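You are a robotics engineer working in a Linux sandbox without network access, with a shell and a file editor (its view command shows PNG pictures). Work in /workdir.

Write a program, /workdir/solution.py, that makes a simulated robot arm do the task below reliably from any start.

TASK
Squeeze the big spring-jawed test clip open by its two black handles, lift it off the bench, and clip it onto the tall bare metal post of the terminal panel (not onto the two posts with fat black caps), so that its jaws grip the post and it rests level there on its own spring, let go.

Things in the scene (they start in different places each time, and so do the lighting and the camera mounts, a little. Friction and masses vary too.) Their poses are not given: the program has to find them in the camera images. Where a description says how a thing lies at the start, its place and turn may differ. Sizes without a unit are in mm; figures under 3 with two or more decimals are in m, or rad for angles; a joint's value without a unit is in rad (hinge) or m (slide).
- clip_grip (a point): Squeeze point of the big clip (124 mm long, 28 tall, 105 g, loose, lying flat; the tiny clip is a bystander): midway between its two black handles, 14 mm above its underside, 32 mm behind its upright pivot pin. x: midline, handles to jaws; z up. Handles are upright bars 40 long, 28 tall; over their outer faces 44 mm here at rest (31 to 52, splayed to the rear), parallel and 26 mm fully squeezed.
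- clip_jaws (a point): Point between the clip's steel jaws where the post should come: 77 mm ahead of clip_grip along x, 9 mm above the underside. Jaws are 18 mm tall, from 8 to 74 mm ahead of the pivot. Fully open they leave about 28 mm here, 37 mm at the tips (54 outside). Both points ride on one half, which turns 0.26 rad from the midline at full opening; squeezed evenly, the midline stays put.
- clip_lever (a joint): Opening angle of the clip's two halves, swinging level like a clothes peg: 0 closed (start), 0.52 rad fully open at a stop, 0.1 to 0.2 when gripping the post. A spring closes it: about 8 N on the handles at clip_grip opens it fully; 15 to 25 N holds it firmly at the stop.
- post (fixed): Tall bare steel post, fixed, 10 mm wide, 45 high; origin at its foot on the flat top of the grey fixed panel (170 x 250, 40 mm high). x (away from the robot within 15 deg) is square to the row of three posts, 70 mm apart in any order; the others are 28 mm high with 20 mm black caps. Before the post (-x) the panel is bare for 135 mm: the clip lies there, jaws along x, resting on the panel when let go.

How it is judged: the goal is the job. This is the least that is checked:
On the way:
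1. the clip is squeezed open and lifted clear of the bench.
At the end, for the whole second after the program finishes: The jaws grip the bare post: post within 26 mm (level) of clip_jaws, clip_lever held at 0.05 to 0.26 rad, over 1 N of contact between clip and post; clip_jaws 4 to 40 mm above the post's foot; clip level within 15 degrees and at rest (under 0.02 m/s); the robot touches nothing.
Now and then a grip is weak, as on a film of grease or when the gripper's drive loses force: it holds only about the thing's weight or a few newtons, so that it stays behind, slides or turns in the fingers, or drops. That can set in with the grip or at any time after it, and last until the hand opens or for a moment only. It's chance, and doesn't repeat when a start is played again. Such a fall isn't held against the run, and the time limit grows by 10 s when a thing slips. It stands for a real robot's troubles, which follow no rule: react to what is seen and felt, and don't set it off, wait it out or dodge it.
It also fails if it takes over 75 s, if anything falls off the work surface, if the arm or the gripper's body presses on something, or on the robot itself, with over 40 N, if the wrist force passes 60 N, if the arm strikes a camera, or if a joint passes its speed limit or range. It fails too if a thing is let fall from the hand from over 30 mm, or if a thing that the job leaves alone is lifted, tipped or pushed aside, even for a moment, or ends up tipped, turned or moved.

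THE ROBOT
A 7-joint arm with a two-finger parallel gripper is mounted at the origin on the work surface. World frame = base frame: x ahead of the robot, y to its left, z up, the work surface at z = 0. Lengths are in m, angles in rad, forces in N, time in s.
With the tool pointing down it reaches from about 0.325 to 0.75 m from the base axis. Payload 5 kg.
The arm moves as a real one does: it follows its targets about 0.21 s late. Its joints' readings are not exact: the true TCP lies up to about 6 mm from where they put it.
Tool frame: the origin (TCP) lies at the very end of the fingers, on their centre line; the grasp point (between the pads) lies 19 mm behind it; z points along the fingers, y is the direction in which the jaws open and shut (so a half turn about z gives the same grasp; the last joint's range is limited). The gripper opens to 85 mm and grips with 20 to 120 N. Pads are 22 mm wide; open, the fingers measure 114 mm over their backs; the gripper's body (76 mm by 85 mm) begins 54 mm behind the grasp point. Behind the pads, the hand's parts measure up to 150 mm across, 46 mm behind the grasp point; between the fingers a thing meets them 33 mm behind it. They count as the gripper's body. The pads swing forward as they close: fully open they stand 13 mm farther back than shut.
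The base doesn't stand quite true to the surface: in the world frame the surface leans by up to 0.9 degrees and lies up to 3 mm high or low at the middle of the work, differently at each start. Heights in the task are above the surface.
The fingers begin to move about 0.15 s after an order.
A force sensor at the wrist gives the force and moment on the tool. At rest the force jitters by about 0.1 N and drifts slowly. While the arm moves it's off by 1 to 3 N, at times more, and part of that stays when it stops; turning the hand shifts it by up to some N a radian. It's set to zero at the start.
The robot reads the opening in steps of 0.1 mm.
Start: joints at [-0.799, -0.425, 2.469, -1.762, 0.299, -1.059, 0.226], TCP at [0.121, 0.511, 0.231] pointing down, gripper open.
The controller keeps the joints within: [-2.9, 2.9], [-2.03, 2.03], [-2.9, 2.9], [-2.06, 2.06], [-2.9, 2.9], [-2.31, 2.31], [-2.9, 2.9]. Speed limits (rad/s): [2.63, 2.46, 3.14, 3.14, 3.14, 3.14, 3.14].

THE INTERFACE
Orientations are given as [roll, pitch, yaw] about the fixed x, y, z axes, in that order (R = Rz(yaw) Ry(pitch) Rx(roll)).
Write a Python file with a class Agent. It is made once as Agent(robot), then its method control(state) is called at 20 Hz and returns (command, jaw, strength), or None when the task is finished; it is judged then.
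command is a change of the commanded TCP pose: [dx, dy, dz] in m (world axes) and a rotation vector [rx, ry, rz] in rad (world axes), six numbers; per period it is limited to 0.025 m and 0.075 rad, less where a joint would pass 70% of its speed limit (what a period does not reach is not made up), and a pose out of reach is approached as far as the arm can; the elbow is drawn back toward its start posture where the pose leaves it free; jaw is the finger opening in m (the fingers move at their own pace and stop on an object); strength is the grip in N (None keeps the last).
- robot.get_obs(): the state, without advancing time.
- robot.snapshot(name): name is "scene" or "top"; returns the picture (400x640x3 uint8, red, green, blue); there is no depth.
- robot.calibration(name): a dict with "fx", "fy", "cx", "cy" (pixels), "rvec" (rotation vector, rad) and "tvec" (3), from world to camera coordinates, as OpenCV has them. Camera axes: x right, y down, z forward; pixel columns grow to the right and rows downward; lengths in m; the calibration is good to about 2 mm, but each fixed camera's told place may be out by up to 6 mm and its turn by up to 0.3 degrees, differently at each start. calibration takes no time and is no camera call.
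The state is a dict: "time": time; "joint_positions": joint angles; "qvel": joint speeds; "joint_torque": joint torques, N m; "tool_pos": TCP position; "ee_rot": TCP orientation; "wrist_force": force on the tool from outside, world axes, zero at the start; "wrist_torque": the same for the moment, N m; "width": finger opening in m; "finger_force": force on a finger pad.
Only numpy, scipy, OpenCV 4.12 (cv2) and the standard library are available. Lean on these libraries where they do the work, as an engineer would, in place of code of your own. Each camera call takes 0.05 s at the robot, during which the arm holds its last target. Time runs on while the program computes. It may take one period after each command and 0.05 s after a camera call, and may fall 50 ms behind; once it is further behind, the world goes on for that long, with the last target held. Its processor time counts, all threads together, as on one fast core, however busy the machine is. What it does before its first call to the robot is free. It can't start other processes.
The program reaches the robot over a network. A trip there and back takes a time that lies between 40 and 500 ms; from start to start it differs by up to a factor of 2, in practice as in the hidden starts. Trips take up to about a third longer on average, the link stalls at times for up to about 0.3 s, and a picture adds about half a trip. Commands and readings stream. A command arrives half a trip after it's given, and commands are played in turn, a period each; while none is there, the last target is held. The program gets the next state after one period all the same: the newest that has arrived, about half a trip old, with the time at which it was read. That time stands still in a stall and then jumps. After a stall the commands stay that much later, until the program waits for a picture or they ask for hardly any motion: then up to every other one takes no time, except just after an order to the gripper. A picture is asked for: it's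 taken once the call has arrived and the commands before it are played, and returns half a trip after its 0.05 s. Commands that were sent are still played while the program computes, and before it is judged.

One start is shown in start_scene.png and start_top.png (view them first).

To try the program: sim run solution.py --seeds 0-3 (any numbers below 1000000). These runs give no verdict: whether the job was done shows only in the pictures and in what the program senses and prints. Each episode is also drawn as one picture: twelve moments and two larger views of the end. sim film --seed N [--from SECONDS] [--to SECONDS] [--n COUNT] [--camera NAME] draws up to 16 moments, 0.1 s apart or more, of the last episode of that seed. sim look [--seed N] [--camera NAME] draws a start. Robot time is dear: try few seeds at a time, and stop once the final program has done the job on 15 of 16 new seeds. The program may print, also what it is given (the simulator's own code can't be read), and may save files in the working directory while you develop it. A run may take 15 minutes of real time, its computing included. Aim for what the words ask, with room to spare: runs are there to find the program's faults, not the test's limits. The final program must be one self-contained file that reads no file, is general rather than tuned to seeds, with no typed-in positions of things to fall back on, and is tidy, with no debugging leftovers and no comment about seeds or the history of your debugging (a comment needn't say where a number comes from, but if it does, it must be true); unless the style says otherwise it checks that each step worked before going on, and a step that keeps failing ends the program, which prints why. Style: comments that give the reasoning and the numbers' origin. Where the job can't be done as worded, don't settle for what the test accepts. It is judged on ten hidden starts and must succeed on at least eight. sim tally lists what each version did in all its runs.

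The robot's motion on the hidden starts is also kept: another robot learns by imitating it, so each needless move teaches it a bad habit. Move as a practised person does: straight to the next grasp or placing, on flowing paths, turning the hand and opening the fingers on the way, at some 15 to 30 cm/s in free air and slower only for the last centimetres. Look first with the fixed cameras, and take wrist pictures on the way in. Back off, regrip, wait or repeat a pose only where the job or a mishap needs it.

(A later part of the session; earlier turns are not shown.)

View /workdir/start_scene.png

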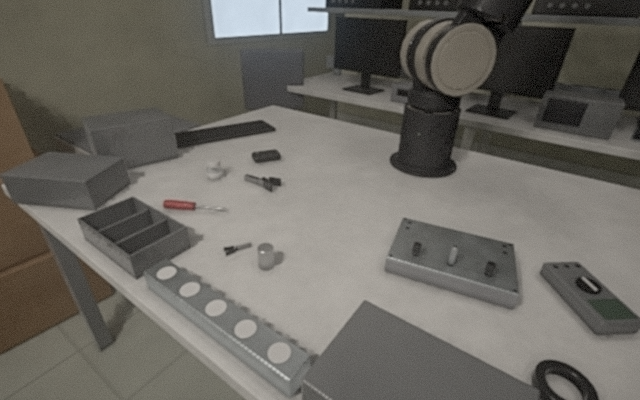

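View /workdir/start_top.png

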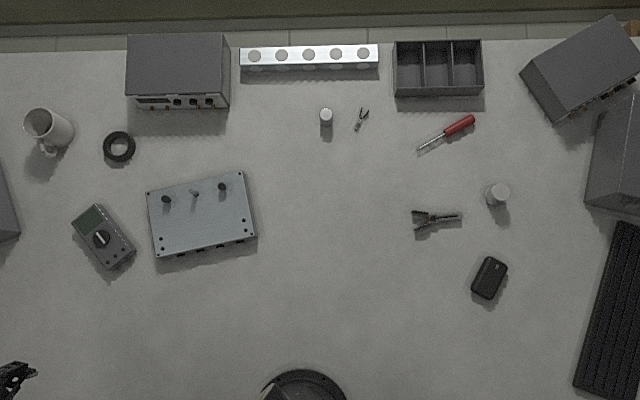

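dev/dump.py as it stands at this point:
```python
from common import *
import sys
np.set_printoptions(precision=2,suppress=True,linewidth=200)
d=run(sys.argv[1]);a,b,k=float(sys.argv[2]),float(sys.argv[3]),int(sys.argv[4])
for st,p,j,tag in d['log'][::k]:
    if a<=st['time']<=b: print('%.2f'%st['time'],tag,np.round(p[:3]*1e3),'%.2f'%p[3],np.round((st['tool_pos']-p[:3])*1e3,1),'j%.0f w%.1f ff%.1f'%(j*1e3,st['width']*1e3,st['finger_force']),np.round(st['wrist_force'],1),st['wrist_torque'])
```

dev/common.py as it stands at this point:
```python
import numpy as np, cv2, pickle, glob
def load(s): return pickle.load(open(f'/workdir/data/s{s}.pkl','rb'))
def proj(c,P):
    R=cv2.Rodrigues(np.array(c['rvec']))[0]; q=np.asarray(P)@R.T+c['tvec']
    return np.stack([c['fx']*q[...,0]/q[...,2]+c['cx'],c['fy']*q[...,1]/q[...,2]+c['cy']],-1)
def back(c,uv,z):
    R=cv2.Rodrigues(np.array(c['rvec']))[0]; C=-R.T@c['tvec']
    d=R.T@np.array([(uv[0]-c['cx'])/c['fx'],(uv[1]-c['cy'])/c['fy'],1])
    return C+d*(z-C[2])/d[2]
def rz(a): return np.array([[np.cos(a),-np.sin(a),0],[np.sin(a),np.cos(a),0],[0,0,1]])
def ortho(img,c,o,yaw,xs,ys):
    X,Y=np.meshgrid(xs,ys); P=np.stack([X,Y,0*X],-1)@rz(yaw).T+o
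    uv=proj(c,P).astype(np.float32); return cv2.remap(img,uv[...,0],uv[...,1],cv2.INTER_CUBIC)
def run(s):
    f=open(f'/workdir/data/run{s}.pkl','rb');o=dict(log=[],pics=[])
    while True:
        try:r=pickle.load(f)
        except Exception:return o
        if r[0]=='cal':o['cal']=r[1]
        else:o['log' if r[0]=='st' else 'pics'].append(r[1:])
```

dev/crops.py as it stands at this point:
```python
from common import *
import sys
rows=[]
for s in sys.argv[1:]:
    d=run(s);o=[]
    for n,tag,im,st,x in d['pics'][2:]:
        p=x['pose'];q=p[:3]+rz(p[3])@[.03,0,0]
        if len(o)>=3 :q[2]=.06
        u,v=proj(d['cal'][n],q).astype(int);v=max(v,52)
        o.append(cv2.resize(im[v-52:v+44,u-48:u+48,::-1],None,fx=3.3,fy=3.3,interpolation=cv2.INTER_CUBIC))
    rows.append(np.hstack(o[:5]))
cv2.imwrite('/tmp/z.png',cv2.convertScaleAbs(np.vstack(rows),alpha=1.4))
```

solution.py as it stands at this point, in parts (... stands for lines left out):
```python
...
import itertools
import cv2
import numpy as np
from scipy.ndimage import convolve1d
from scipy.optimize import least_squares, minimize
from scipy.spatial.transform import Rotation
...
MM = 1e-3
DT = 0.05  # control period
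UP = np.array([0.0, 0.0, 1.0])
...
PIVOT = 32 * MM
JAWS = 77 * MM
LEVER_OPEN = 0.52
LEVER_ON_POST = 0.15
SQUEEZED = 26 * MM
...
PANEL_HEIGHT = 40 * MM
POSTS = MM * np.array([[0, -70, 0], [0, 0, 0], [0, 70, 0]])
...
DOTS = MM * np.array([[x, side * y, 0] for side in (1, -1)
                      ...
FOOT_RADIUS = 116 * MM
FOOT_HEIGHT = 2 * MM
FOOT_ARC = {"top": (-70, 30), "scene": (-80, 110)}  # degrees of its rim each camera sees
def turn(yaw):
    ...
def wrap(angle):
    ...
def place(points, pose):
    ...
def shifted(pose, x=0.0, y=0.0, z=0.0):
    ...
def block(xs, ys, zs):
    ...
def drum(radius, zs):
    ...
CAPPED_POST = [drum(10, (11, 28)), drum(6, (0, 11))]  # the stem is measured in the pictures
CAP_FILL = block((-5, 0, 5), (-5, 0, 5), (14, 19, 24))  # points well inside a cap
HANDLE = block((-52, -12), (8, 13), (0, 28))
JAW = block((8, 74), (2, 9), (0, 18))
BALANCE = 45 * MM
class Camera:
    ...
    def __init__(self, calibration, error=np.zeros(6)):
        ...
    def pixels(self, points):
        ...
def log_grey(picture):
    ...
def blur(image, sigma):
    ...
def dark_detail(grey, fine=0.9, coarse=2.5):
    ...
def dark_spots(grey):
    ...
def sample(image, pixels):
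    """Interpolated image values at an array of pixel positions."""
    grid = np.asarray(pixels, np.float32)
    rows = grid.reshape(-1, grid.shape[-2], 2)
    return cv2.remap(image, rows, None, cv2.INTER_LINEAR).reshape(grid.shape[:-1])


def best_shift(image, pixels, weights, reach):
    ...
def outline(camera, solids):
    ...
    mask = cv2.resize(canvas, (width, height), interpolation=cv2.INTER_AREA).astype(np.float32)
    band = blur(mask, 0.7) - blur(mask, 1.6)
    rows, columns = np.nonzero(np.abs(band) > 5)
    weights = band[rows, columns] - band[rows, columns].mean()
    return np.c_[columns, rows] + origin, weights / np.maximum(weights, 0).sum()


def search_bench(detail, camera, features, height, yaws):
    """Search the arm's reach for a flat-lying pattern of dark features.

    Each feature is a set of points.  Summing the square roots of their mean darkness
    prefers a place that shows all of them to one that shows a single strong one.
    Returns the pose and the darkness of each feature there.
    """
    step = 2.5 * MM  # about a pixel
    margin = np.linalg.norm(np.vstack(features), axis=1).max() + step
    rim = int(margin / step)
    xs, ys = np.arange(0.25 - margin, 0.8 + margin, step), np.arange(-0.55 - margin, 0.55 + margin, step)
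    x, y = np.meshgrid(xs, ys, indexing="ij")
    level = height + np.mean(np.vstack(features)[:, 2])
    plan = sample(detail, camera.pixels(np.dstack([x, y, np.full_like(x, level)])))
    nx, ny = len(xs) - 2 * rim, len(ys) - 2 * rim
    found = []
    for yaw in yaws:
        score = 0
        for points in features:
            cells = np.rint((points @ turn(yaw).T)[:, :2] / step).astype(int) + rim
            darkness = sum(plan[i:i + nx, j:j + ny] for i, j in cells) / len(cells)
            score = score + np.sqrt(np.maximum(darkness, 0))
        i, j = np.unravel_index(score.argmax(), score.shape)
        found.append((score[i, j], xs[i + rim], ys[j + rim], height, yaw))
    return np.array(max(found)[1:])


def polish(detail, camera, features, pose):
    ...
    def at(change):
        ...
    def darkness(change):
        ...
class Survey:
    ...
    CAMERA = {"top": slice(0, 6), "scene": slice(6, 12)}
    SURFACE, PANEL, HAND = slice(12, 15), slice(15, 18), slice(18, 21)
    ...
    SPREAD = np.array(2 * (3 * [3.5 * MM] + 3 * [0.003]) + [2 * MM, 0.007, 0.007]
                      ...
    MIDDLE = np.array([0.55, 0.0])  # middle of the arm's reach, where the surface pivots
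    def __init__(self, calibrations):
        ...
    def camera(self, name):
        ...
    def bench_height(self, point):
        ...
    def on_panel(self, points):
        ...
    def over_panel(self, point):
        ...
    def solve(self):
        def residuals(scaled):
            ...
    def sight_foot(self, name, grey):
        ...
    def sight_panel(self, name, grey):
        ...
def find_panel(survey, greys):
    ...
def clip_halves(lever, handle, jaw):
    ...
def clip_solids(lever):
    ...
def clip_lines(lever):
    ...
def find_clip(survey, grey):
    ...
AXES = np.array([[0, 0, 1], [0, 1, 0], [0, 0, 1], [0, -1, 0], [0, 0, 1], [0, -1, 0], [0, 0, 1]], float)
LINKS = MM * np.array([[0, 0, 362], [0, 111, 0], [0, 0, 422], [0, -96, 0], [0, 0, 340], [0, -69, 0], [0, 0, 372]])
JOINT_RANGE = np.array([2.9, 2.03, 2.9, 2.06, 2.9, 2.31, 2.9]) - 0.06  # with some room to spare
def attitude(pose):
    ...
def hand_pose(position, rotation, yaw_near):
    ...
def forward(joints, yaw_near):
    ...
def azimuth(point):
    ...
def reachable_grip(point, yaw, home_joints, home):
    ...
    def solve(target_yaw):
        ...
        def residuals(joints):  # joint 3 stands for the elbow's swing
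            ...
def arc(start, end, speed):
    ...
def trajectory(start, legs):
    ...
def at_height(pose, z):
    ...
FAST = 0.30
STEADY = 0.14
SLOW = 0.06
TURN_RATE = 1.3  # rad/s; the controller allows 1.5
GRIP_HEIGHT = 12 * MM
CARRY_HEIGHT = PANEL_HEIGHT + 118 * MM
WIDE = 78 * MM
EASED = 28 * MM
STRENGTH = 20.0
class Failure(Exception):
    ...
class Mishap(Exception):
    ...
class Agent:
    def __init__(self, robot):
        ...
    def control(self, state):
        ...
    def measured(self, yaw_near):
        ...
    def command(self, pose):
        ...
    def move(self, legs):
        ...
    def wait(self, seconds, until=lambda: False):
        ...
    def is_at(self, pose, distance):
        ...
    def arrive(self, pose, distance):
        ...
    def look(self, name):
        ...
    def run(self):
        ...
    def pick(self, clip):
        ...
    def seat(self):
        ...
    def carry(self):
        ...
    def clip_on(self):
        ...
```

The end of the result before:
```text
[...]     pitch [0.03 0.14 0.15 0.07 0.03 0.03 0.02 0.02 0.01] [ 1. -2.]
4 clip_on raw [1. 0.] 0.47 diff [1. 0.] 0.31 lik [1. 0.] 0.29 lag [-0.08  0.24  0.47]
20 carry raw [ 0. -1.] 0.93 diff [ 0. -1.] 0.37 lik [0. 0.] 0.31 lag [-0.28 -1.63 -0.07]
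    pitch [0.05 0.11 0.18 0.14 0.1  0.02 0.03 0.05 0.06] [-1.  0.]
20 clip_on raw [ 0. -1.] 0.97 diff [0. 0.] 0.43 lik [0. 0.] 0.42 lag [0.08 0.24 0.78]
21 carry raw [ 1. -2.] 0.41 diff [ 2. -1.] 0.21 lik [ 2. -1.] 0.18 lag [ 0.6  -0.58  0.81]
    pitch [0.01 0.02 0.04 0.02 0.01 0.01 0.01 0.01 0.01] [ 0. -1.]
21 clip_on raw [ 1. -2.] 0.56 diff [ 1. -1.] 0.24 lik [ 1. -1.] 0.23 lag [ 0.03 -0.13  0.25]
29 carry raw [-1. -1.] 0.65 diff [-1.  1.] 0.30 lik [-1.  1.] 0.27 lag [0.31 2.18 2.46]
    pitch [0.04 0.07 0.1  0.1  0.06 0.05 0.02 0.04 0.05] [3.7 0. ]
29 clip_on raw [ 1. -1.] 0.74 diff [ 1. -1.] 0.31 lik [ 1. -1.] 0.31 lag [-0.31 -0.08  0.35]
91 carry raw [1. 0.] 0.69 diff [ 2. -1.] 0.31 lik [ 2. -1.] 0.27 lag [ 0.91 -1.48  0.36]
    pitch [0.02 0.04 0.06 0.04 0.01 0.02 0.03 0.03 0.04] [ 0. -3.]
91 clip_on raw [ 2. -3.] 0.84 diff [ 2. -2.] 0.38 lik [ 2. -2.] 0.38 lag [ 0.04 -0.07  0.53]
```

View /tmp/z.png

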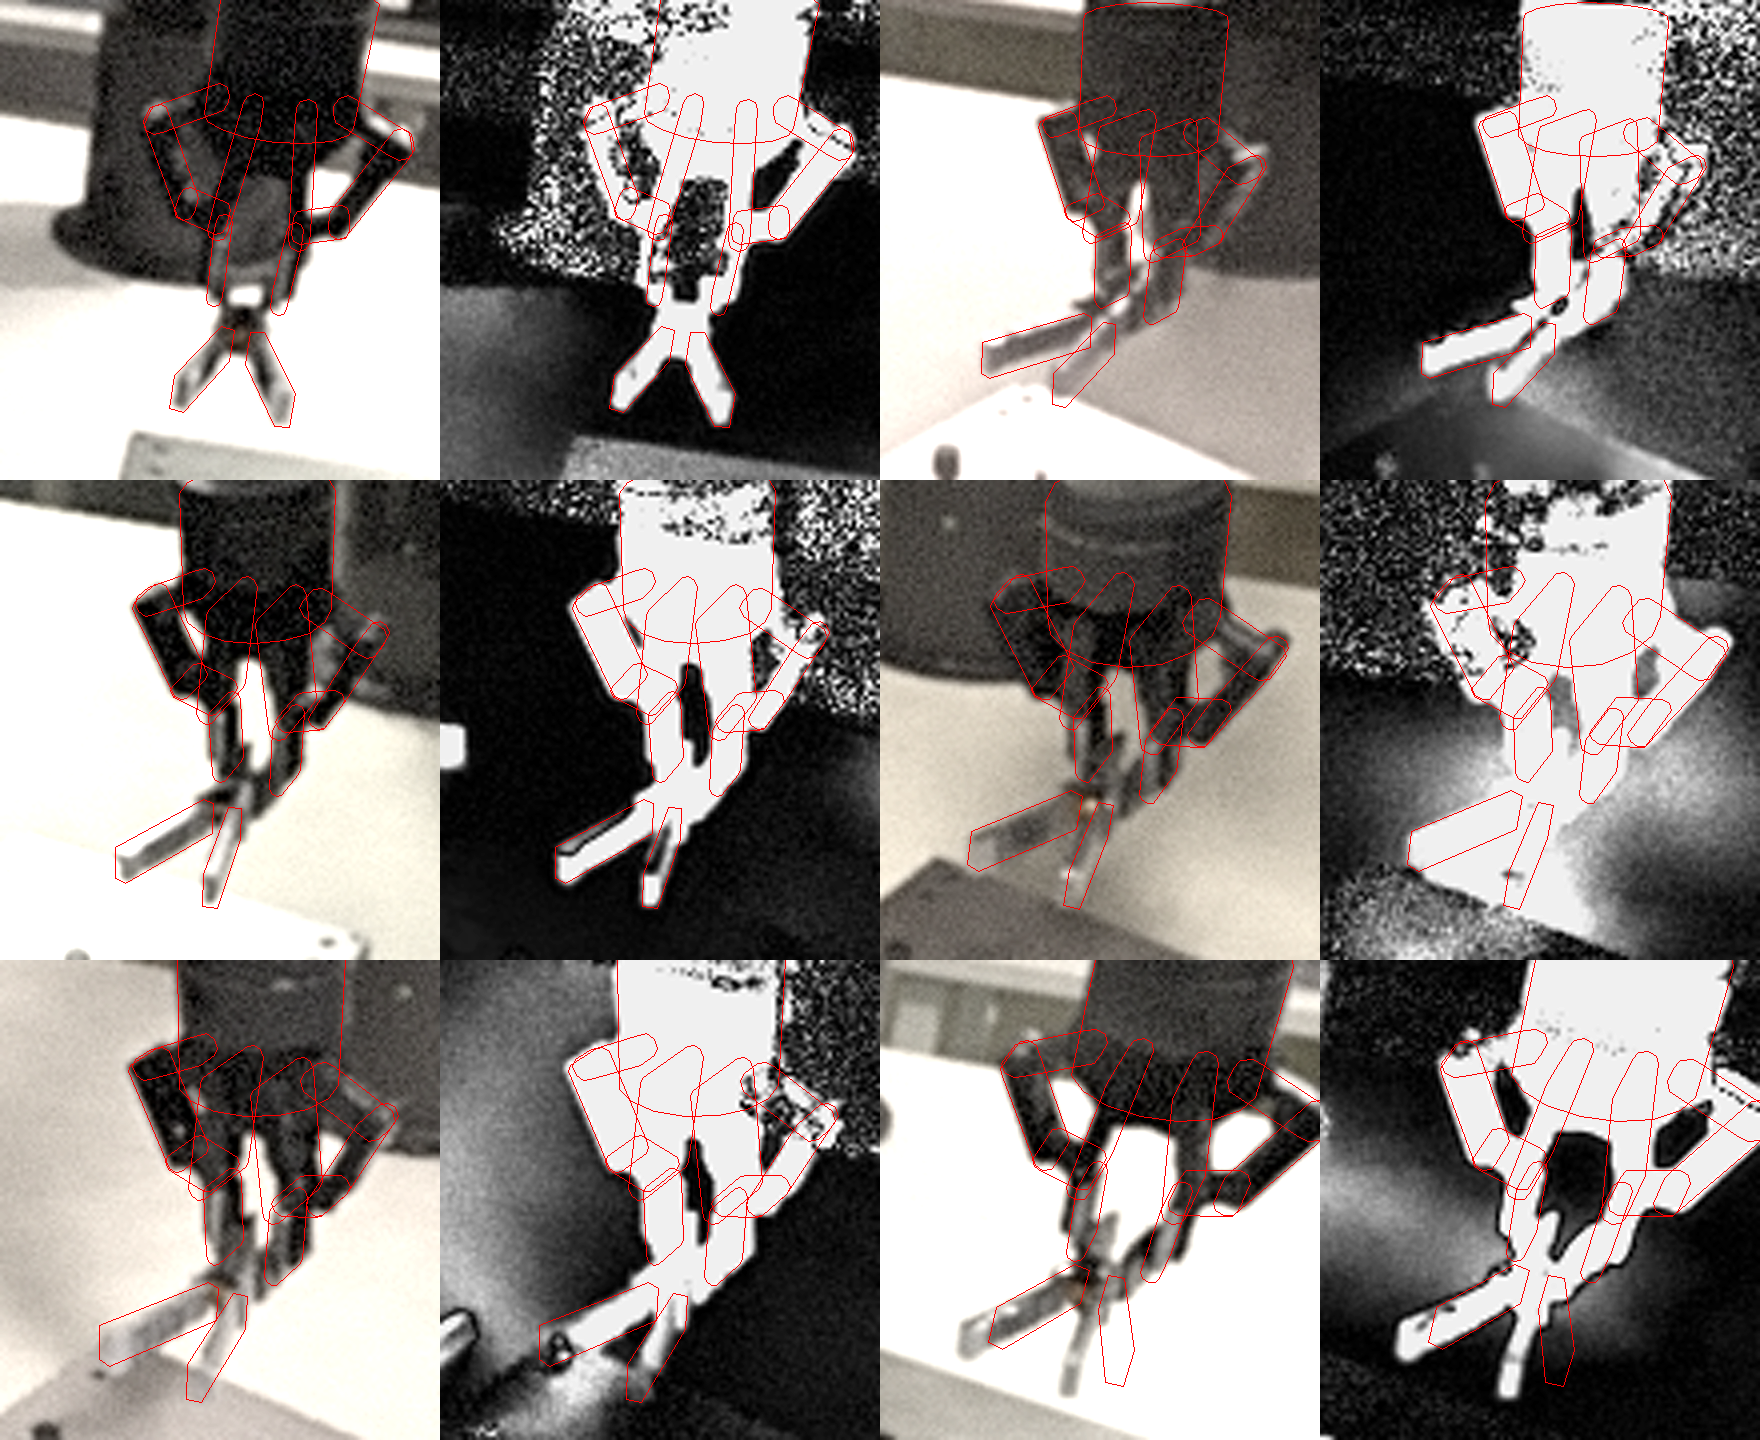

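```bash
cd /workdir/dev; python3 dump.py 91 4.5 20 3 | cut -c1-170; python3 - <<'E'
from common import *
for s in (4,91,29):
  d=run(s)
  for p in d['pics']: print(s,p[0],p[1],p[3]['time'],p[3]['ee_rot'].round(3),p[4]['pose'].round(3),p[3]['width'])
E
cd ..; sim film --seed 91 --from 6 --to 14 --n 12 --camera scene
```

```text
4.57 pick [ 596. -218.  152.] 0.61 [ 17.4 183.   13.5] j78 w77.9 ff0.0 [0.8 0.4 0.2] [ 0.11 -0.04  0.01]
4.72 pick [ 583. -261.  149.] 0.58 [ 31.1 181.2  13.5] j78 w77.9 ff0.0 [-0.4  0.1  0.1] [ 0.12 -0.05 -0.01]
4.88 pick [ 568. -304.  146.] 0.55 [ 43.1 176.2  13.1] j78 w77.9 ff0.0 [ 0.6 -0.4 -0.8] [ 0.12 -0.04  0.01]
5.01 pick [ 549. -344.  143.] 0.52 [ 56.6 177.5  13.4] j78 w77.9 ff0.0 [0.5 0.7 0.1] [ 0.13 -0.05  0.01]
5.17 pick [ 530. -382.  139.] 0.49 [ 66.4 166.7  13.7] j78 w77.9 ff0.0 [-0.5 -0.5 -0.8] [ 0.13 -0.05  0.01]
5.32 pick [ 518. -405.  128.] 0.47 [ 66.7 148.8  21.5] j78 w77.9 ff0.0 [-0.5 -0.   0.2] [ 0.14 -0.05  0.02]
5.47 pick [ 516. -409.  109.] 0.47 [ 53.1 108.9  37. ] j78 w77.9 ff0.0 [-0.6  0.4  0.3] [ 0.13 -0.08  0.01]
5.62 pick [ 516. -409.   88.] 0.47 [35.9 70.3 55.2] j78 w77.9 ff0.0 [0.3 0.2 0.1] [ 0.12 -0.06  0.  ]
5.77 pick [ 516. -409.   67.] 0.47 [17.3 33.3 72.9] j78 w77.9 ff0.0 [-0.5 -0.2  0.8] [ 0.1  -0.05 -0.  ]
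5.90 pick [ 516. -409.   48.] 0.47 [ 4.6  9.4 83.2] j78 w77.9 ff0.0 [-0.5 -0.6  0.4] [ 0.08 -0.05 -0.01]
6.07 pick [ 516. -409.   35.] 0.47 [-0.5  0.4 74.2] j78 w77.9 ff0.0 [-0.3  0.1  0.9] [ 0.13 -0.08 -0.  ]
6.08 pick [ 516. -409.   26.] 0.47 [-0.6  0.3 81.1] j78 w77.9 ff0.0 [-0.2 -0.8  0.5] [ 0.15 -0.08  0.01]
6.38 pick [ 516. -409.   18.] 0.47 [ 0.8  0.4 51.7] j78 w77.9 ff0.0 [-0.1  0.2  0.5] [ 0.14 -0.09  0.01]
6.52 pick [ 516. -409.   13.] 0.47 [-1.  -0.  39.9] j78 w77.9 ff0.0 [ 0.1 -0.5 -0.4] [ 0.16 -0.07 -0.01]
6.67 pick [ 516. -409.   13.] 0.47 [-0.2  0.2 31.1] j78 w77.9 ff0.0 [ 0.  -0.5  0.1] [ 0.14 -0.09  0.02]
6.83 pick/arrive/wait [ 516. -409.   13.] 0.47 [ 0.7  0.4 22.6] j78 w77.9 ff0.0 [ 0.4 -0.3  0.3] [ 0.14 -0.05  0.01]
6.97 pick/arrive/wait [ 516. -409.   13.] 0.47 [ 0.3  0.5 12.7] j78 w77.9 ff0.0 [ 0.1 -0.5  0.5] [ 0.14 -0.07  0.01]
7.12 pick/wait [ 516. -409.   13.] 0.47 [-0.6  0.2  4.3] j0 w77.9 ff0.0 [ 0.2 -0.3 -0.1] [ 0.14 -0.06  0.  ]
7.27 pick/move [ 516. -409.   13.] 0.47 [-0.6  0.   0.9] j0 w77.9 ff0.0 [-0.  -0.1 -0.2] [ 0.12 -0.07  0.  ]
7.40 pick/move [ 516. -409.   13.] 0.47 [0.1 0.1 0.1] j0 w77.9 ff0.0 [-0.2 -0.   0.1] [ 0.16 -0.07 -0.  ]
7.57 pick/move [ 516. -409.   15.] 0.47 [ 0.4  0.1 -1.6] j0 w77.9 ff0.0 [-0.2 -0.1  0.1] [ 0.14 -0.07  0.01]
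7.72 pick/move [ 516. -409.   16.] 0.47 [ 0.5  0.2 -2.3] j0 w61.7 ff0.0 [-0.1 -0.2  0.1] [ 0.13 -0.08 -0.01]
7.88 pick/wait [ 516. -409.   16.] 0.47 [ 0.4 -0.3 -2.1] j0 w39.0 ff8.7 [ 0.6 -1.8 12.9] [-0.72  0.1   0.02]
8.02 pick/wait [ 516. -409.   16.] 0.47 [ 0.5 -0.8 -1.5] j0 w29.1 ff17.0 [-1.4 -0.   7.6] [-0.11  0.34 -0.09]
8.17 pick/wait [ 516. -409.   16.] 0.47 [ 0.3 -0.3 -1.1] j0 w29.0 ff17.1 [ 0.  -0.3 -0.6] [ 0.18 -0.09 -0.  ]
8.30 pick/wait [ 516. -409.   16.] 0.47 [ 0.3 -0.3 -0.3] j0 w28.8 ff17.1 [ 0.1  0.  -0.8] [ 0.2  -0.08  0.02]
8.47 pick/wait [ 516. -409.   16.] 0.47 [ 0.2 -0.4  0.1] j0 w28.8 ff17.2 [ 0.  -0.2 -0.7] [ 0.17 -0.07  0.01]
8.61 pick/wait [ 516. -409.   16.] 0.47 [ 0.3 -0.1  0.1] j0 w28.8 ff17.4 [ 0.2 -0.3 -0.6] [ 0.18 -0.1  -0.02]
8.74 pick/wait [ 516. -409.   16.] 0.47 [0.2 0.  0.1] j0 w28.8 ff17.4 [ 0.1 -0.2 -0.7] [ 0.16 -0.1  -0.01]
8.89 pick/wait [ 516. -409.   16.] 0.47 [0.1 0.1 0.1] j0 w28.8 ff17.4 [ 0.  -0.3 -0.8] [ 0.18 -0.11  0.  ]
9.07 pick/wait [ 516. -409.   16.] 0.47 [0.1 0.1 0.1] j0 w28.8 ff17.3 [ 0.2 -0.3 -0.9] [ 0.19 -0.11  0.02]
9.22 pick/wait [ 516. -409.   16.] 0.47 [0.  0.1 0.1] j0 w28.8 ff17.3 [ 0.1 -0.2 -0.8] [ 0.18 -0.12  0.02]
9.36 carry/move [ 516. -409.   16.] 0.47 [ 0.   0.1 -0.1] j0 w28.8 ff17.3 [ 0.2 -0.2 -0.9] [ 0.19 -0.12 -0.01]
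9.47 carry/move [ 516. -409.   23.] 0.47 [ 0.   0.1 -7.1] j0 w28.8 ff17.3 [ 0.1 -0.2 -0.8] [ 0.18 -0.1   0.01]
9.65 carry/move [ 516. -409.   46.] 0.47 [  0.    0.  -30.1] j0 w28.8 ff17.3 [ 0.1 -0.2 -0.8] [ 0.19 -0.1  -0.  ]
9.80 carry/move [ 516. -409.   76.] 0.47 [  0.    0.  -59.9] j0 w28.8 ff17.3 [ 0.1 -0.2 -0.8] [ 0.17 -0.1  -0.01]
9.94 carry/move [ 518. -404.  102.] 0.47 [ -2.9  -4.4 -86.1] j0 w28.8 ff17.2 [-0.1 -0.3 -1. ] [ 0.2  -0.09  0.  ]
10.12 carry/move [ 532. -381.  116.] 0.45 [-17.8 -27.9 -90. ] j0 w28.8 ff17.0 [-0.5 -0.  -3. ] [ 0.18 -0.05  0.  ]
10.25 carry/move [ 552. -343.  119.] 0.42 [-38.2 -66.2 -73.1] j0 w28.8 ff17.1 [ 0.6 -0.2 -2.5] [ 0.17 -0.05 -0.  ]
10.39 carry/move [ 571. -302.  121.] 0.39 [ -54.5 -106.4  -47. ] j0 w28.8 ff17.1 [ 0.1  0.2 -0.7] [ 0.16 -0.04  0.03]
10.53 carry/move [ 587. -260.  123.] 0.35 [ -66.7 -143.6  -23.6] j0 w28.8 ff17.1 [-0.9 -1.2 -0.7] [ 0.11 -0.01 -0.02]
10.72 carry/move [ 600. -217.  126.] 0.32 [ -64.4 -161.    -7.3] j0 w28.8 ff17.2 [ 0.2 -1.  -1.7] [ 0.11 -0.02 -0.  ]
10.88 carry/move [ 609. -173.  128.] 0.29 [ -54.1 -166.1   -5.5] j0 w28.8 ff17.1 [ 0.6  1.  -2.1] [ 0.15 -0.08  0.01]
11.02 carry/move [ 616. -129.  130.] 0.26 [ -44.  -172.3   -6.2] j0 w28.8 ff17.1 [ 0.2 -0.6 -0.8] [ 0.16 -0.09  0.02]
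11.16 carry/move [620. -84. 132.] 0.22 [ -32.7 -177.9   -6.4] j0 w28.8 ff17.1 [ 1.2 -0.4  0.1] [ 0.13 -0.09  0.01]
11.32 carry/move [620. -39. 135.] 0.19 [ -19.3 -178.1   -5.9] j0 w28.8 ff17.1 [-0.8 -1.3 -1.2] [ 0.13 -0.11 -0.  ]
11.47 carry/move [617.   5. 137.] 0.16 [  -6.2 -176.4   -6.3] j0 w28.8 ff17.1 [ 0.1 -0.1 -1.1] [ 0.11 -0.11  0.01]
11.62 carry/move [610.  50. 139.] 0.12 [   6.3 -178.9   -6.3] j0 w28.8 ff17.1 [ 0.2 -0.8 -0.5] [ 0.12 -0.12  0.02]
11.78 carry/move [601.  94. 142.] 0.09 [  19.4 -175.6   -6.1] j0 w28.8 ff17.1 [-1.3 -0.8 -1.4] [ 0.1  -0.15  0.  ]
11.92 carry/move [588. 137. 144.] 0.05 [  32.3 -177.6   -6.4] j0 w28.8 ff17.1 [-0.1  0.4 -0.3] [ 0.1  -0.16  0.01]
12.07 carry/move [572. 179. 147.] 0.02 [  45.5 -177.1   -6.6] j0 w28.8 ff17.2 [ 0.2  0.  -2.1] [ 0.08 -0.15  0.01]
12.22 carry/move [553. 219. 149.] -0.02 [  59.2 -174.3   -6.7] j0 w28.8 ff17.2 [ 1.5 -0.4  0.7] [ 0.05 -0.14  0.  ]
12.32 carry/move [531. 258. 151.] -0.05 [  75.3 -181.4   -7.3] j0 w28.8 ff17.2 [-0.1 -0.  -1. ] [ 0.07 -0.14 -0.01]
12.50 carry/move [508. 293. 154.] -0.08 [  83.7 -165.9   -6.7] j0 w28.8 ff17.2 [ 0.9  0.1 -1.5] [ 0.05 -0.15  0.  ]
12.68 carry/move [495. 312. 155.] -0.10 [  78.5 -135.2   -5.2] j0 w28.8 ff17.2 [ 0.9  0.5 -1.8] [ 0.03 -0.16  0.01]
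12.80 carry/move [494. 314. 155.] -0.10 [  64.8 -103.8   -3.3] j0 w28.8 ff17.2 [ 0.1  0.4 -2.1] [ 0.04 -0.15 -0.  ]
12.96 carry/wait [494. 314. 155.] -0.10 [ 42.3 -62.3  -0.8] j0 w28.8 ff17.2 [-0.6 -0.4 -0.9] [ 0.04 -0.14 -0.  ]
14.26 clip_on [494. 314. 153.] -0.10 [ 0.1 -0.   2.4] j0 w28.8 ff17.2 [-0.  -0.3 -1. ] [-0.02 -0.13 -0.01]
14.43 clip_on [494. 314. 140.] -0.10 [ 0.1  0.  14.9] j0 w28.8 ff17.2 [-0.  -0.2 -1.1] [ 0.   -0.14  0.01]
14.56 clip_on [494. 314. 120.] -0.10 [ 0.1  0.  35.1] j0 w28.8 ff17.2 [-0.  -0.3 -1. ] [-0.   -0.14 -0.01]
14.72 clip_on [494. 314.  99.] -0.10 [ 0.1  0.1 55.8] j0 w28.8 ff17.2 [ 0.1 -0.4 -1.1] [-0.03 -0.14  0.01]
14.84 clip_on [494. 314.  81.] -0.10 [-0.4  1.1 72.2] j0 w28.8 ff17.2 [-0.1 -0.2 -1.1] [-0.01 -0.11  0.01]
15.05 clip_on [494. 314.  70.] -0.10 [ 0.3  1.4 71.3] j28 w28.8 ff17.2 [ 0.1 -0.6 -0.6] [-0.01 -0.14 -0.  ]
15.19 clip_on [494. 314.  61.] -0.10 [ 0.3  0.5 61.6] j28 w28.8 ff17.2 [-0.3 -0.6 -1.1] [-0.01 -0.14  0.  ]
15.32 clip_on [494. 314.  56.] -0.10 [-0.2 -0.4 48.3] j28 w28.8 ff17.2 [-0.6  0.3 -1.6] [-0.02 -0.15 -0.01]
15.50 clip_on [494. 314.  55.] -0.10 [-0.3 -0.7 27.5] j28 w27.8 ff17.7 [ 0.2  0.9 -1.3] [ 0.21 -0.08  0.06]
16.23 clip_on [494. 314.  53.] -0.10 [ 0.1 -0.   2.2] j28 w28.0 ff15.8 [-0.1 -0.3 -0.6] [-0.02 -0.13  0.01]
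16.39 clip_on [494. 314.  52.] -0.10 [0.1 0.1 3.9] j28 w28.0 ff15.9 [ 0.  -0.4 -0.5] [-0.05 -0.17  0.  ]
16.52 clip_on [494. 314.  51.] -0.10 [0.  0.1 4. ] j28 w28.0 ff15.9 [ 0.1 -0.4 -0.6] [-0.05 -0.17 -0.  ]
16.69 clip_on [494. 314.  51.] -0.10 [0.2 0.2 4. ] j28 w28.0 ff16.0 [-0.1 -0.4 -0.3] [-0.06 -0.13 -0.  ]
16.73 clip_on [494. 314.  51.] -0.10 [0.1 0.2 4. ] j28 w28.0 ff16.0 [-0.1 -0.4 -0.3] [-0.08 -0.15 -0.02]
16.73 clip_on [494. 314.  51.] -0.10 [0.1 0.2 4. ] j28 w28.0 ff16.0 [-0.1 -0.4 -0.3] [-0.08 -0.15 -0.02]
17.14 clip_on [494. 314.  49.] -0.10 [ 0.  -0.   2.8] j28 w28.0 ff16.0 [-0.1 -0.4 -0.3] [-0.06 -0.15 -0.03]
17.30 clip_on [494. 314.  47.] -0.10 [ 0.1 -0.1  4. ] j28 w28.0 ff15.9 [-0.2 -0.3 -0.2] [-0.06 -0.15  0.01]
17.43 clip_on [494. 314.  47.] -0.10 [-0.1 -0.   4. ] j28 w28.0 ff16.0 [ 0.1 -0.5 -0.3] [-0.08 -0.17 -0.02]
17.58 clip_on [494. 314.  47.] -0.10 [-0.1 -0.1  4. ] j28 w28.0 ff16.0 [-0.1 -0.3 -0.3] [-0.08 -0.13  0.  ]
17.74 clip_on [494. 314.  47.] -0.10 [0.1 0.  4.2] j28 w28.0 ff16.0 [ 0.1 -0.5 -0.1] [-0.07 -0.17  0.02]
17.89 clip_on [494. 314.  46.] -0.10 [0.2 0.3 4. ] j28 w28.0 ff16.0 [ 0.1 -0.5 -0.3] [-0.07 -0.17 -0.01]
18.00 clip_on/wait [494. 314.  46.] -0.10 [0.1 0.4 3.4] j70 w28.0 ff14.5 [ 1.  -0.7  6.3] [-0.21 -0.15 -0.04]
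18.20 clip_on/wait [494. 314.  46.] -0.10 [0.1 0.3 1.9] j70 w28.0 ff6.3 [-0.3  0.1  2.7] [-0.01 -0.03 -0.04]
18.35 clip_on/move [494. 314.  46.] -0.10 [0.  0.1 1.1] j70 w28.0 ff6.1 [-0.2  0.2  3.4] [ 0.02 -0.03 -0.04]
18.50 clip_on/move [494. 314.  51.] -0.10 [-0.  -0.1 -4.3] j70 w28.0 ff5.9 [-0.3  0.   3.1] [ 0.03 -0.04 -0.04]
18.63 clip_on/move [494. 314.  67.] -0.10 [ -0.1  -0.1 -20.8] j70 w28.0 ff5.8 [-0.3  0.3  3.4] [ 0.01  0.02 -0.05]
18.79 clip_on/move [494. 314.  88.] -0.10 [ -0.1  -0.2 -42.1] j70 w38.9 ff3.6 [ 0.1 -0.6 -0.5] [-0.05 -0.17 -0.  ]
18.92 clip_on/move [494. 314. 108.] -0.10 [ -0.1  -0.2 -62.6] j70 w57.4 ff0.0 [-0.1 -0.5  0.2] [-0.03 -0.13  0.01]
19.09 clip_on/move [494. 314. 122.] -0.10 [  0.   -0.  -76.2] j70 w70.0 ff0.0 [-0.1 -0.2  0.1] [ 0.   -0.13  0.  ]
19.24 clip_on/move [494. 314. 126.] -0.10 [ -0.4  -0.6 -77.1] j70 w70.0 ff0.0 [-0.1 -0.  -0.6] [ 0.   -0.13 -0.01]
19.40 clip_on/wait [494. 314. 126.] -0.10 [ -0.4  -1.8 -64.6] j70 w70.0 ff0.0 [-0.2 -0.3 -0.7] [-0.03 -0.14  0.01]
4 top run 0.3833 [3.142 0.    1.339] [ 0.121  0.511  0.231  1.339  0.    -0.   ] 0.085412
4 scene run 0.9083 [3.142 0.    1.339] [ 0.121  0.511  0.231  1.339  0.    -0.   ] 0.085412
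4 scene carry 11.3417 [-3.136 -0.    -0.208] [ 0.517  0.087  0.158 -0.212  0.     0.   ] 0.025283000000000003
4 top carry 11.8333 [ 3.14  -0.    -0.213] [ 0.517  0.087  0.158 -0.212  0.     0.   ] 0.025283000000000003
4 scene clip_on 13.7583 [-3.142 -0.    -0.213] [ 0.517  0.087  0.058 -0.212  0.     0.   ] 0.028034000000000003
4 scene clip_on 17.1333 [ 3.14   0.    -0.212] [ 0.517  0.087  0.128 -0.212  0.     0.   ] 0.069954
4 top clip_on 17.65 [ 3.141 -0.    -0.212] [ 0.517  0.087  0.128 -0.212  0.     0.   ] 0.069954
91 top run 0.3667 [3.141 0.    1.339] [ 0.121  0.511  0.231  1.339  0.    -0.   ] 0.085412
91 scene run 0.8667 [3.141 0.    1.339] [ 0.121  0.511  0.231  1.339  0.    -0.   ] 0.085412
91 scene carry 13.5417 [-3.141  0.2   -0.105] [ 0.494  0.314  0.155 -0.104  0.2    0.   ] 0.028820000000000002
91 top carry 14.175 [-3.142  0.2   -0.105] [ 0.494  0.314  0.155 -0.104  0.2    0.   ] 0.028820000000000002
91 scene clip_on 16.1333 [ 3.142  0.2   -0.105] [ 0.494  0.314  0.055 -0.104  0.2    0.   ] 0.028034000000000003
91 scene clip_on 20.2667 [ 3.14   0.2   -0.104] [ 0.494  0.314  0.126 -0.104  0.2    0.   ] 0.069954
91 top clip_on 20.7917 [-3.141  0.2   -0.104] [ 0.494  0.314  0.126 -0.104  0.2    0.   ] 0.069954
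29 top run 0.2583 [3.142 0.    1.339] [ 0.121  0.511  0.231  1.339  0.    -0.   ] 0.085412
29 scene run 0.625 [3.142 0.    1.339] [ 0.121  0.511  0.231  1.339  0.    -0.   ] 0.085412
29 scene carry 10.3333 [-3.137  0.095 -0.111] [ 0.616  0.103  0.155 -0.119  0.097  0.   ] 0.026593000000000002
29 top carry 10.7 [ 3.141  0.097 -0.119] [ 0.616  0.103  0.155 -0.119  0.097  0.   ] 0.026593000000000002
29 scene clip_on 12.4417 [ 3.141  0.098 -0.119] [ 0.616  0.103  0.055 -0.119  0.097  0.   ] 0.028034000000000003
29 scene clip_on 15.525 [ 3.14   0.098 -0.118] [ 0.616  0.103  0.125 -0.119  0.097  0.   ] 0.069954
29 top clip_on 15.875 [ 3.142  0.097 -0.119] [ 0.616  0.103  0.125 -0.119  0.097  0.   ] 0.069954
picture: /workdir/pics/part_0_91.png
```

```bash
cd /workdir/dev; python3 - <<'E'
s=open('../solution.py').read()
s=s.replace('''    rows = grid.reshape(-1, grid.shape[-2], 2)
    return cv2.remap(image, rows, None, cv2.INTER_LINEAR).reshape(grid.shape[:-1])''','''    rows = grid.reshape(len(grid), -1, 2)
    return cv2.remap(image, rows, None, cv2.INTER_CUBIC).reshape(grid.shape[:-1] + image.shape[2:])''')
s=s.replace('''def search_bench(''','''class NewEdges:
    """Scores boxes by the edges that a picture shows and the first picture did not.

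    Steel can look brighter or darker than what lies behind it, so either sign counts, but
    it must hold along the edge, which noise does not.
    """

    # Corners of a `block` are joined by an edge if their numbers differ in one bit.
    ENDS = np.array([(a, a | bit) for a in range(8) for bit in (1, 4) if not a & bit])

    def __init__(self, camera, grey, first):
        self.camera = camera
        self.slopes = np.dstack([cv2.Sobel(image, -1, dx, 1 - dx) / 8
                                 for image in (grey, grey - first) for dx in (1, 0)])

    def scores(self, boxes):
        """One score for each candidate; `boxes` is indexed [candidate, box, corner, axis]."""
        corners = self.camera.pixels(boxes).astype(np.float32)
        start, end = (corners[:, :, ends].reshape(len(boxes), -1, 2) for ends in self.ENDS.T)
        along = end - start
        length = np.linalg.norm(along, axis=-1)
        points = start[:, :, None] + along[:, :, None] * np.linspace(0.1, 0.9, 6, dtype=np.float32)[:, None]
        slope = sample(self.slopes, points).mean(axis=2)
        across = np.abs(slope[..., 0::2] * along[..., 1:] - slope[..., 1::2] * along[..., :1]).min(axis=-1)
        return np.sqrt(across * length).sum(axis=1) / length.sum(axis=1)


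def search_bench(''')
open('../solution.py','w').write(s)
E
cat > t5.py <<'E'
import sys;sys.path.insert(0,'..')
from solution import *
from common import run
import time
np.set_printoptions(precision=2,suppress=True,linewidth=200)
def bar(a,b,hx,r):
    t=np.linspace(0,2*np.pi,8,endpoint=False)
    return MM*np.array([[x,p[0]+r*np.cos(k),p[1]+r*np.sin(k)] for x in(-hx,hx) for p in(a,b) for k in t])
F=[bar((16.5,4),(18,40),11,4),bar((21,46),(38,51),12,5),bar((38,51),(59,94),11,5),bar((59,94),(31,108),6,6),bar((20,45),(13,102),19,5)]
HAND=F+[f*[1,-1,1] for f in F]+[drum(36,(100,160))]
ims=[]
def draw(im,cam,c,boxes):
    u,v=cam.pixels(c).astype(int);k=5
    I=cv2.convertScaleAbs(cv2.resize(im[v-40:v+40,u-48:u+48,::-1],None,fx=k,fy=k,interpolation=cv2.INTER_CUBIC),alpha=1.5)
    for P in boxes: cv2.polylines(I,[cv2.convexHull(((cam.pixels(P)-[u-48,v-40]+.5)*k).astype(np.int32))],True,(0,0,255))
    ims.append(I)
for s in sys.argv[1:]:
    d=run(s);S=Survey(d['cal']);G={p[0]:log_grey(p[2]) for p in d['pics'][:2]};post=find_panel(S,G);cam=S.camera('scene')
    sc=[p for p in d['pics'][2:] if p[0]=='scene']
    n,tag,im,st,x=sc[0]
    g=log_grey(im);h=hand_pose(st['tool_pos'],Rotation.from_euler('xyz',st['ee_rot']).as_matrix(),0);R=attitude(h)
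    D=G['scene']-g;clear=np.clip((G['scene']-np.median(G['scene'][200:300,200:500])+.9)/.4,0,1)
    c=best_shift(clear*(np.clip(D-np.median(D),0,.8)-.4),*outline(cam,[R.apply(p)+h[:3] for p in HAND]),7)
    cam.middle=cam.middle+c[0];t=time.process_time();E=NewEdges(cam,g,G['scene'])
    J=np.array(clip_solids(LEVER_OPEN)[2:4])-[0,0,.02]
    pit=np.array([-20,-12,-6,0,6,12,20,30,40,50,60,70,80]);yw=np.array([-.2,-.15,-.1,-.05,0,.05,.1,.15,.2]);off=np.array(list(itertools.product([-8,-4,0,4,8],[0],[-3,0,3])))*MM
    T=Rotation.from_euler('ZY',[[h[3]+y,np.radians(p)] for p in pit for y in yw]).as_matrix()
    B=np.einsum('rij,obcj->robci',T,J+off[:,None,None])+h[:3]+[0,0,.005];sc_=E.scores(B.reshape(-1,2,8,3)).reshape(len(pit),len(yw),-1)
    i,j,k=np.unravel_index(sc_.argmax(),sc_.shape);print(s,c[0],'pitch',sc_[:,4].max(1),'yaw',sc_[3].max(1),off[k]*1e3,'%.2f'%(time.process_time()-t))
    draw(im,cam,h[:3]+[.03,0,0],B.reshape(-1,2,8,3)[sc_.argmax()])
    n,tag,im,st,x=sc[-1];cam=S.camera('scene');E=NewEdges(cam,log_grey(im),G['scene']);C=np.array(clip_solids(.15)[:4])-[JAWS,0,0]
    xs=np.arange(-32,33,4);ys=np.arange(-20,21,2);yw=np.arange(-.2,.21,.05)
    B=np.array([S.on_panel(post+place(C,[a*MM,b*MM,0,y])) for a in xs for b in ys for y in yw]);r=E.scores(B).reshape(len(xs),len(ys),-1)
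    i,j,k=np.unravel_index(r.argmax(),r.shape);print('   final',xs[i],ys[j],yw[k].round(2),'x',r.max((1,2)),'\n      y',r.max((0,2)));draw(im,cam,S.on_panel(post+[-.03,0,.01]),B[r.argmax()])
cv2.imwrite('/tmp/z.png',np.vstack([np.hstack(ims[i:i+4]) for i in range(0,len(ims),4)]))
E
python3 t5.py 1 4 20 21 29 91
```

View /tmp/z.png

```text
1 [0.9 0.4] pitch [0.29 0.34 0.4  0.44 0.47 0.36 0.34 0.3  0.24 0.24 0.23 0.28 0.3 ] yaw [0.21 0.3  0.36 0.4  0.44 0.39 0.35 0.29 0.24] [-8.  0.  3.] 0.09
   final 0 -8 -0.1 x [0.27 0.28 0.29 0.3  0.3  0.29 0.3  0.31 0.31 0.31 0.3  0.3  0.3  0.29 0.28 0.28 0.28] 
      y [0.22 0.24 0.25 0.26 0.25 0.29 0.31 0.28 0.26 0.28 0.29 0.3  0.28 0.26 0.29 0.28 0.24 0.25 0.24 0.21 0.21]
4 [-0.3  2.7] pitch [0.24 0.24 0.32 0.32 0.22 0.18 0.16 0.12 0.09 0.09 0.08 0.07 0.07] yaw [0.28 0.3  0.33 0.32 0.32 0.29 0.24 0.19 0.2 ] [-8.  0.  0.] 0.04
   final -8 2 0.05 x [0.31 0.31 0.31 0.34 0.36 0.38 0.4  0.39 0.38 0.36 0.33 0.31 0.29 0.28 0.27 0.26 0.25] 
      y [0.25 0.3  0.32 0.33 0.32 0.32 0.35 0.36 0.35 0.34 0.38 0.4  0.39 0.36 0.37 0.37 0.38 0.35 0.34 0.34 0.33]
20 [ 0.2 -1. ] pitch [0.25 0.35 0.38 0.38 0.34 0.3  0.2  0.15 0.14 0.13 0.17 0.19 0.18] yaw [0.3  0.31 0.3  0.36 0.38 0.34 0.3  0.31 0.31] [-8.  0.  0.] 0.09
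   final 4 8 0.05 x [0.36 0.38 0.4  0.41 0.41 0.42 0.42 0.44 0.45 0.46 0.45 0.42 0.39 0.35 0.33 0.32 0.32] 
      y [0.27 0.3  0.3  0.33 0.34 0.39 0.4  0.35 0.4  0.45 0.45 0.39 0.41 0.44 0.46 0.42 0.35 0.37 0.4  0.38 0.33]
21 [ 1.7 -1.3] pitch [0.22 0.27 0.24 0.26 0.2  0.17 0.15 0.14 0.14 0.14 0.16 0.14 0.16] yaw [0.21 0.2  0.23 0.25 0.26 0.25 0.21 0.21 0.18] [-4.  0.  3.] 0.09
   final 0 4 0.05 x [0.22 0.22 0.23 0.24 0.24 0.24 0.24 0.25 0.26 0.26 0.26 0.24 0.22 0.22 0.21 0.21 0.21] 
      y [0.17 0.18 0.2  0.2  0.2  0.21 0.23 0.24 0.23 0.23 0.23 0.25 0.26 0.26 0.24 0.25 0.23 0.24 0.22 0.19 0.19]
29 [-0.6  0.5] pitch [0.2  0.22 0.23 0.22 0.22 0.21 0.2  0.18 0.13 0.14 0.12 0.14 0.12] yaw [0.2  0.2  0.21 0.22 0.22 0.24 0.24 0.25 0.22] [-4.  0.  3.] 0.10
   final -8 0 -0.0 x [0.24 0.25 0.24 0.26 0.26 0.27 0.3  0.3  0.29 0.29 0.27 0.25 0.25 0.24 0.23 0.22 0.21] 
      y [0.23 0.24 0.24 0.26 0.25 0.29 0.29 0.28 0.28 0.29 0.3  0.3  0.28 0.26 0.29 0.29 0.26 0.24 0.23 0.24 0.23]
91 [ 1.5 -0.4] pitch [0.24 0.29 0.32 0.26 0.26 0.21 0.15 0.14 0.13 0.13 0.11 0.12 0.14] yaw [0.33 0.36 0.34 0.27 0.26 0.26 0.21 0.16 0.16] [8. 0. 3.] 0.09
   final -16 8 0.1 x [0.27 0.27 0.27 0.29 0.29 0.29 0.27 0.28 0.28 0.27 0.27 0.26 0.26 0.26 0.26 0.24 0.24] 
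      y [0.21 0.21 0.22 0.25 0.25 0.27 0.28 0.27 0.26 0.27 0.25 0.27 0.27 0.27 0.29 0.26 0.27 0.25 0.23 0.21 0.21]
```

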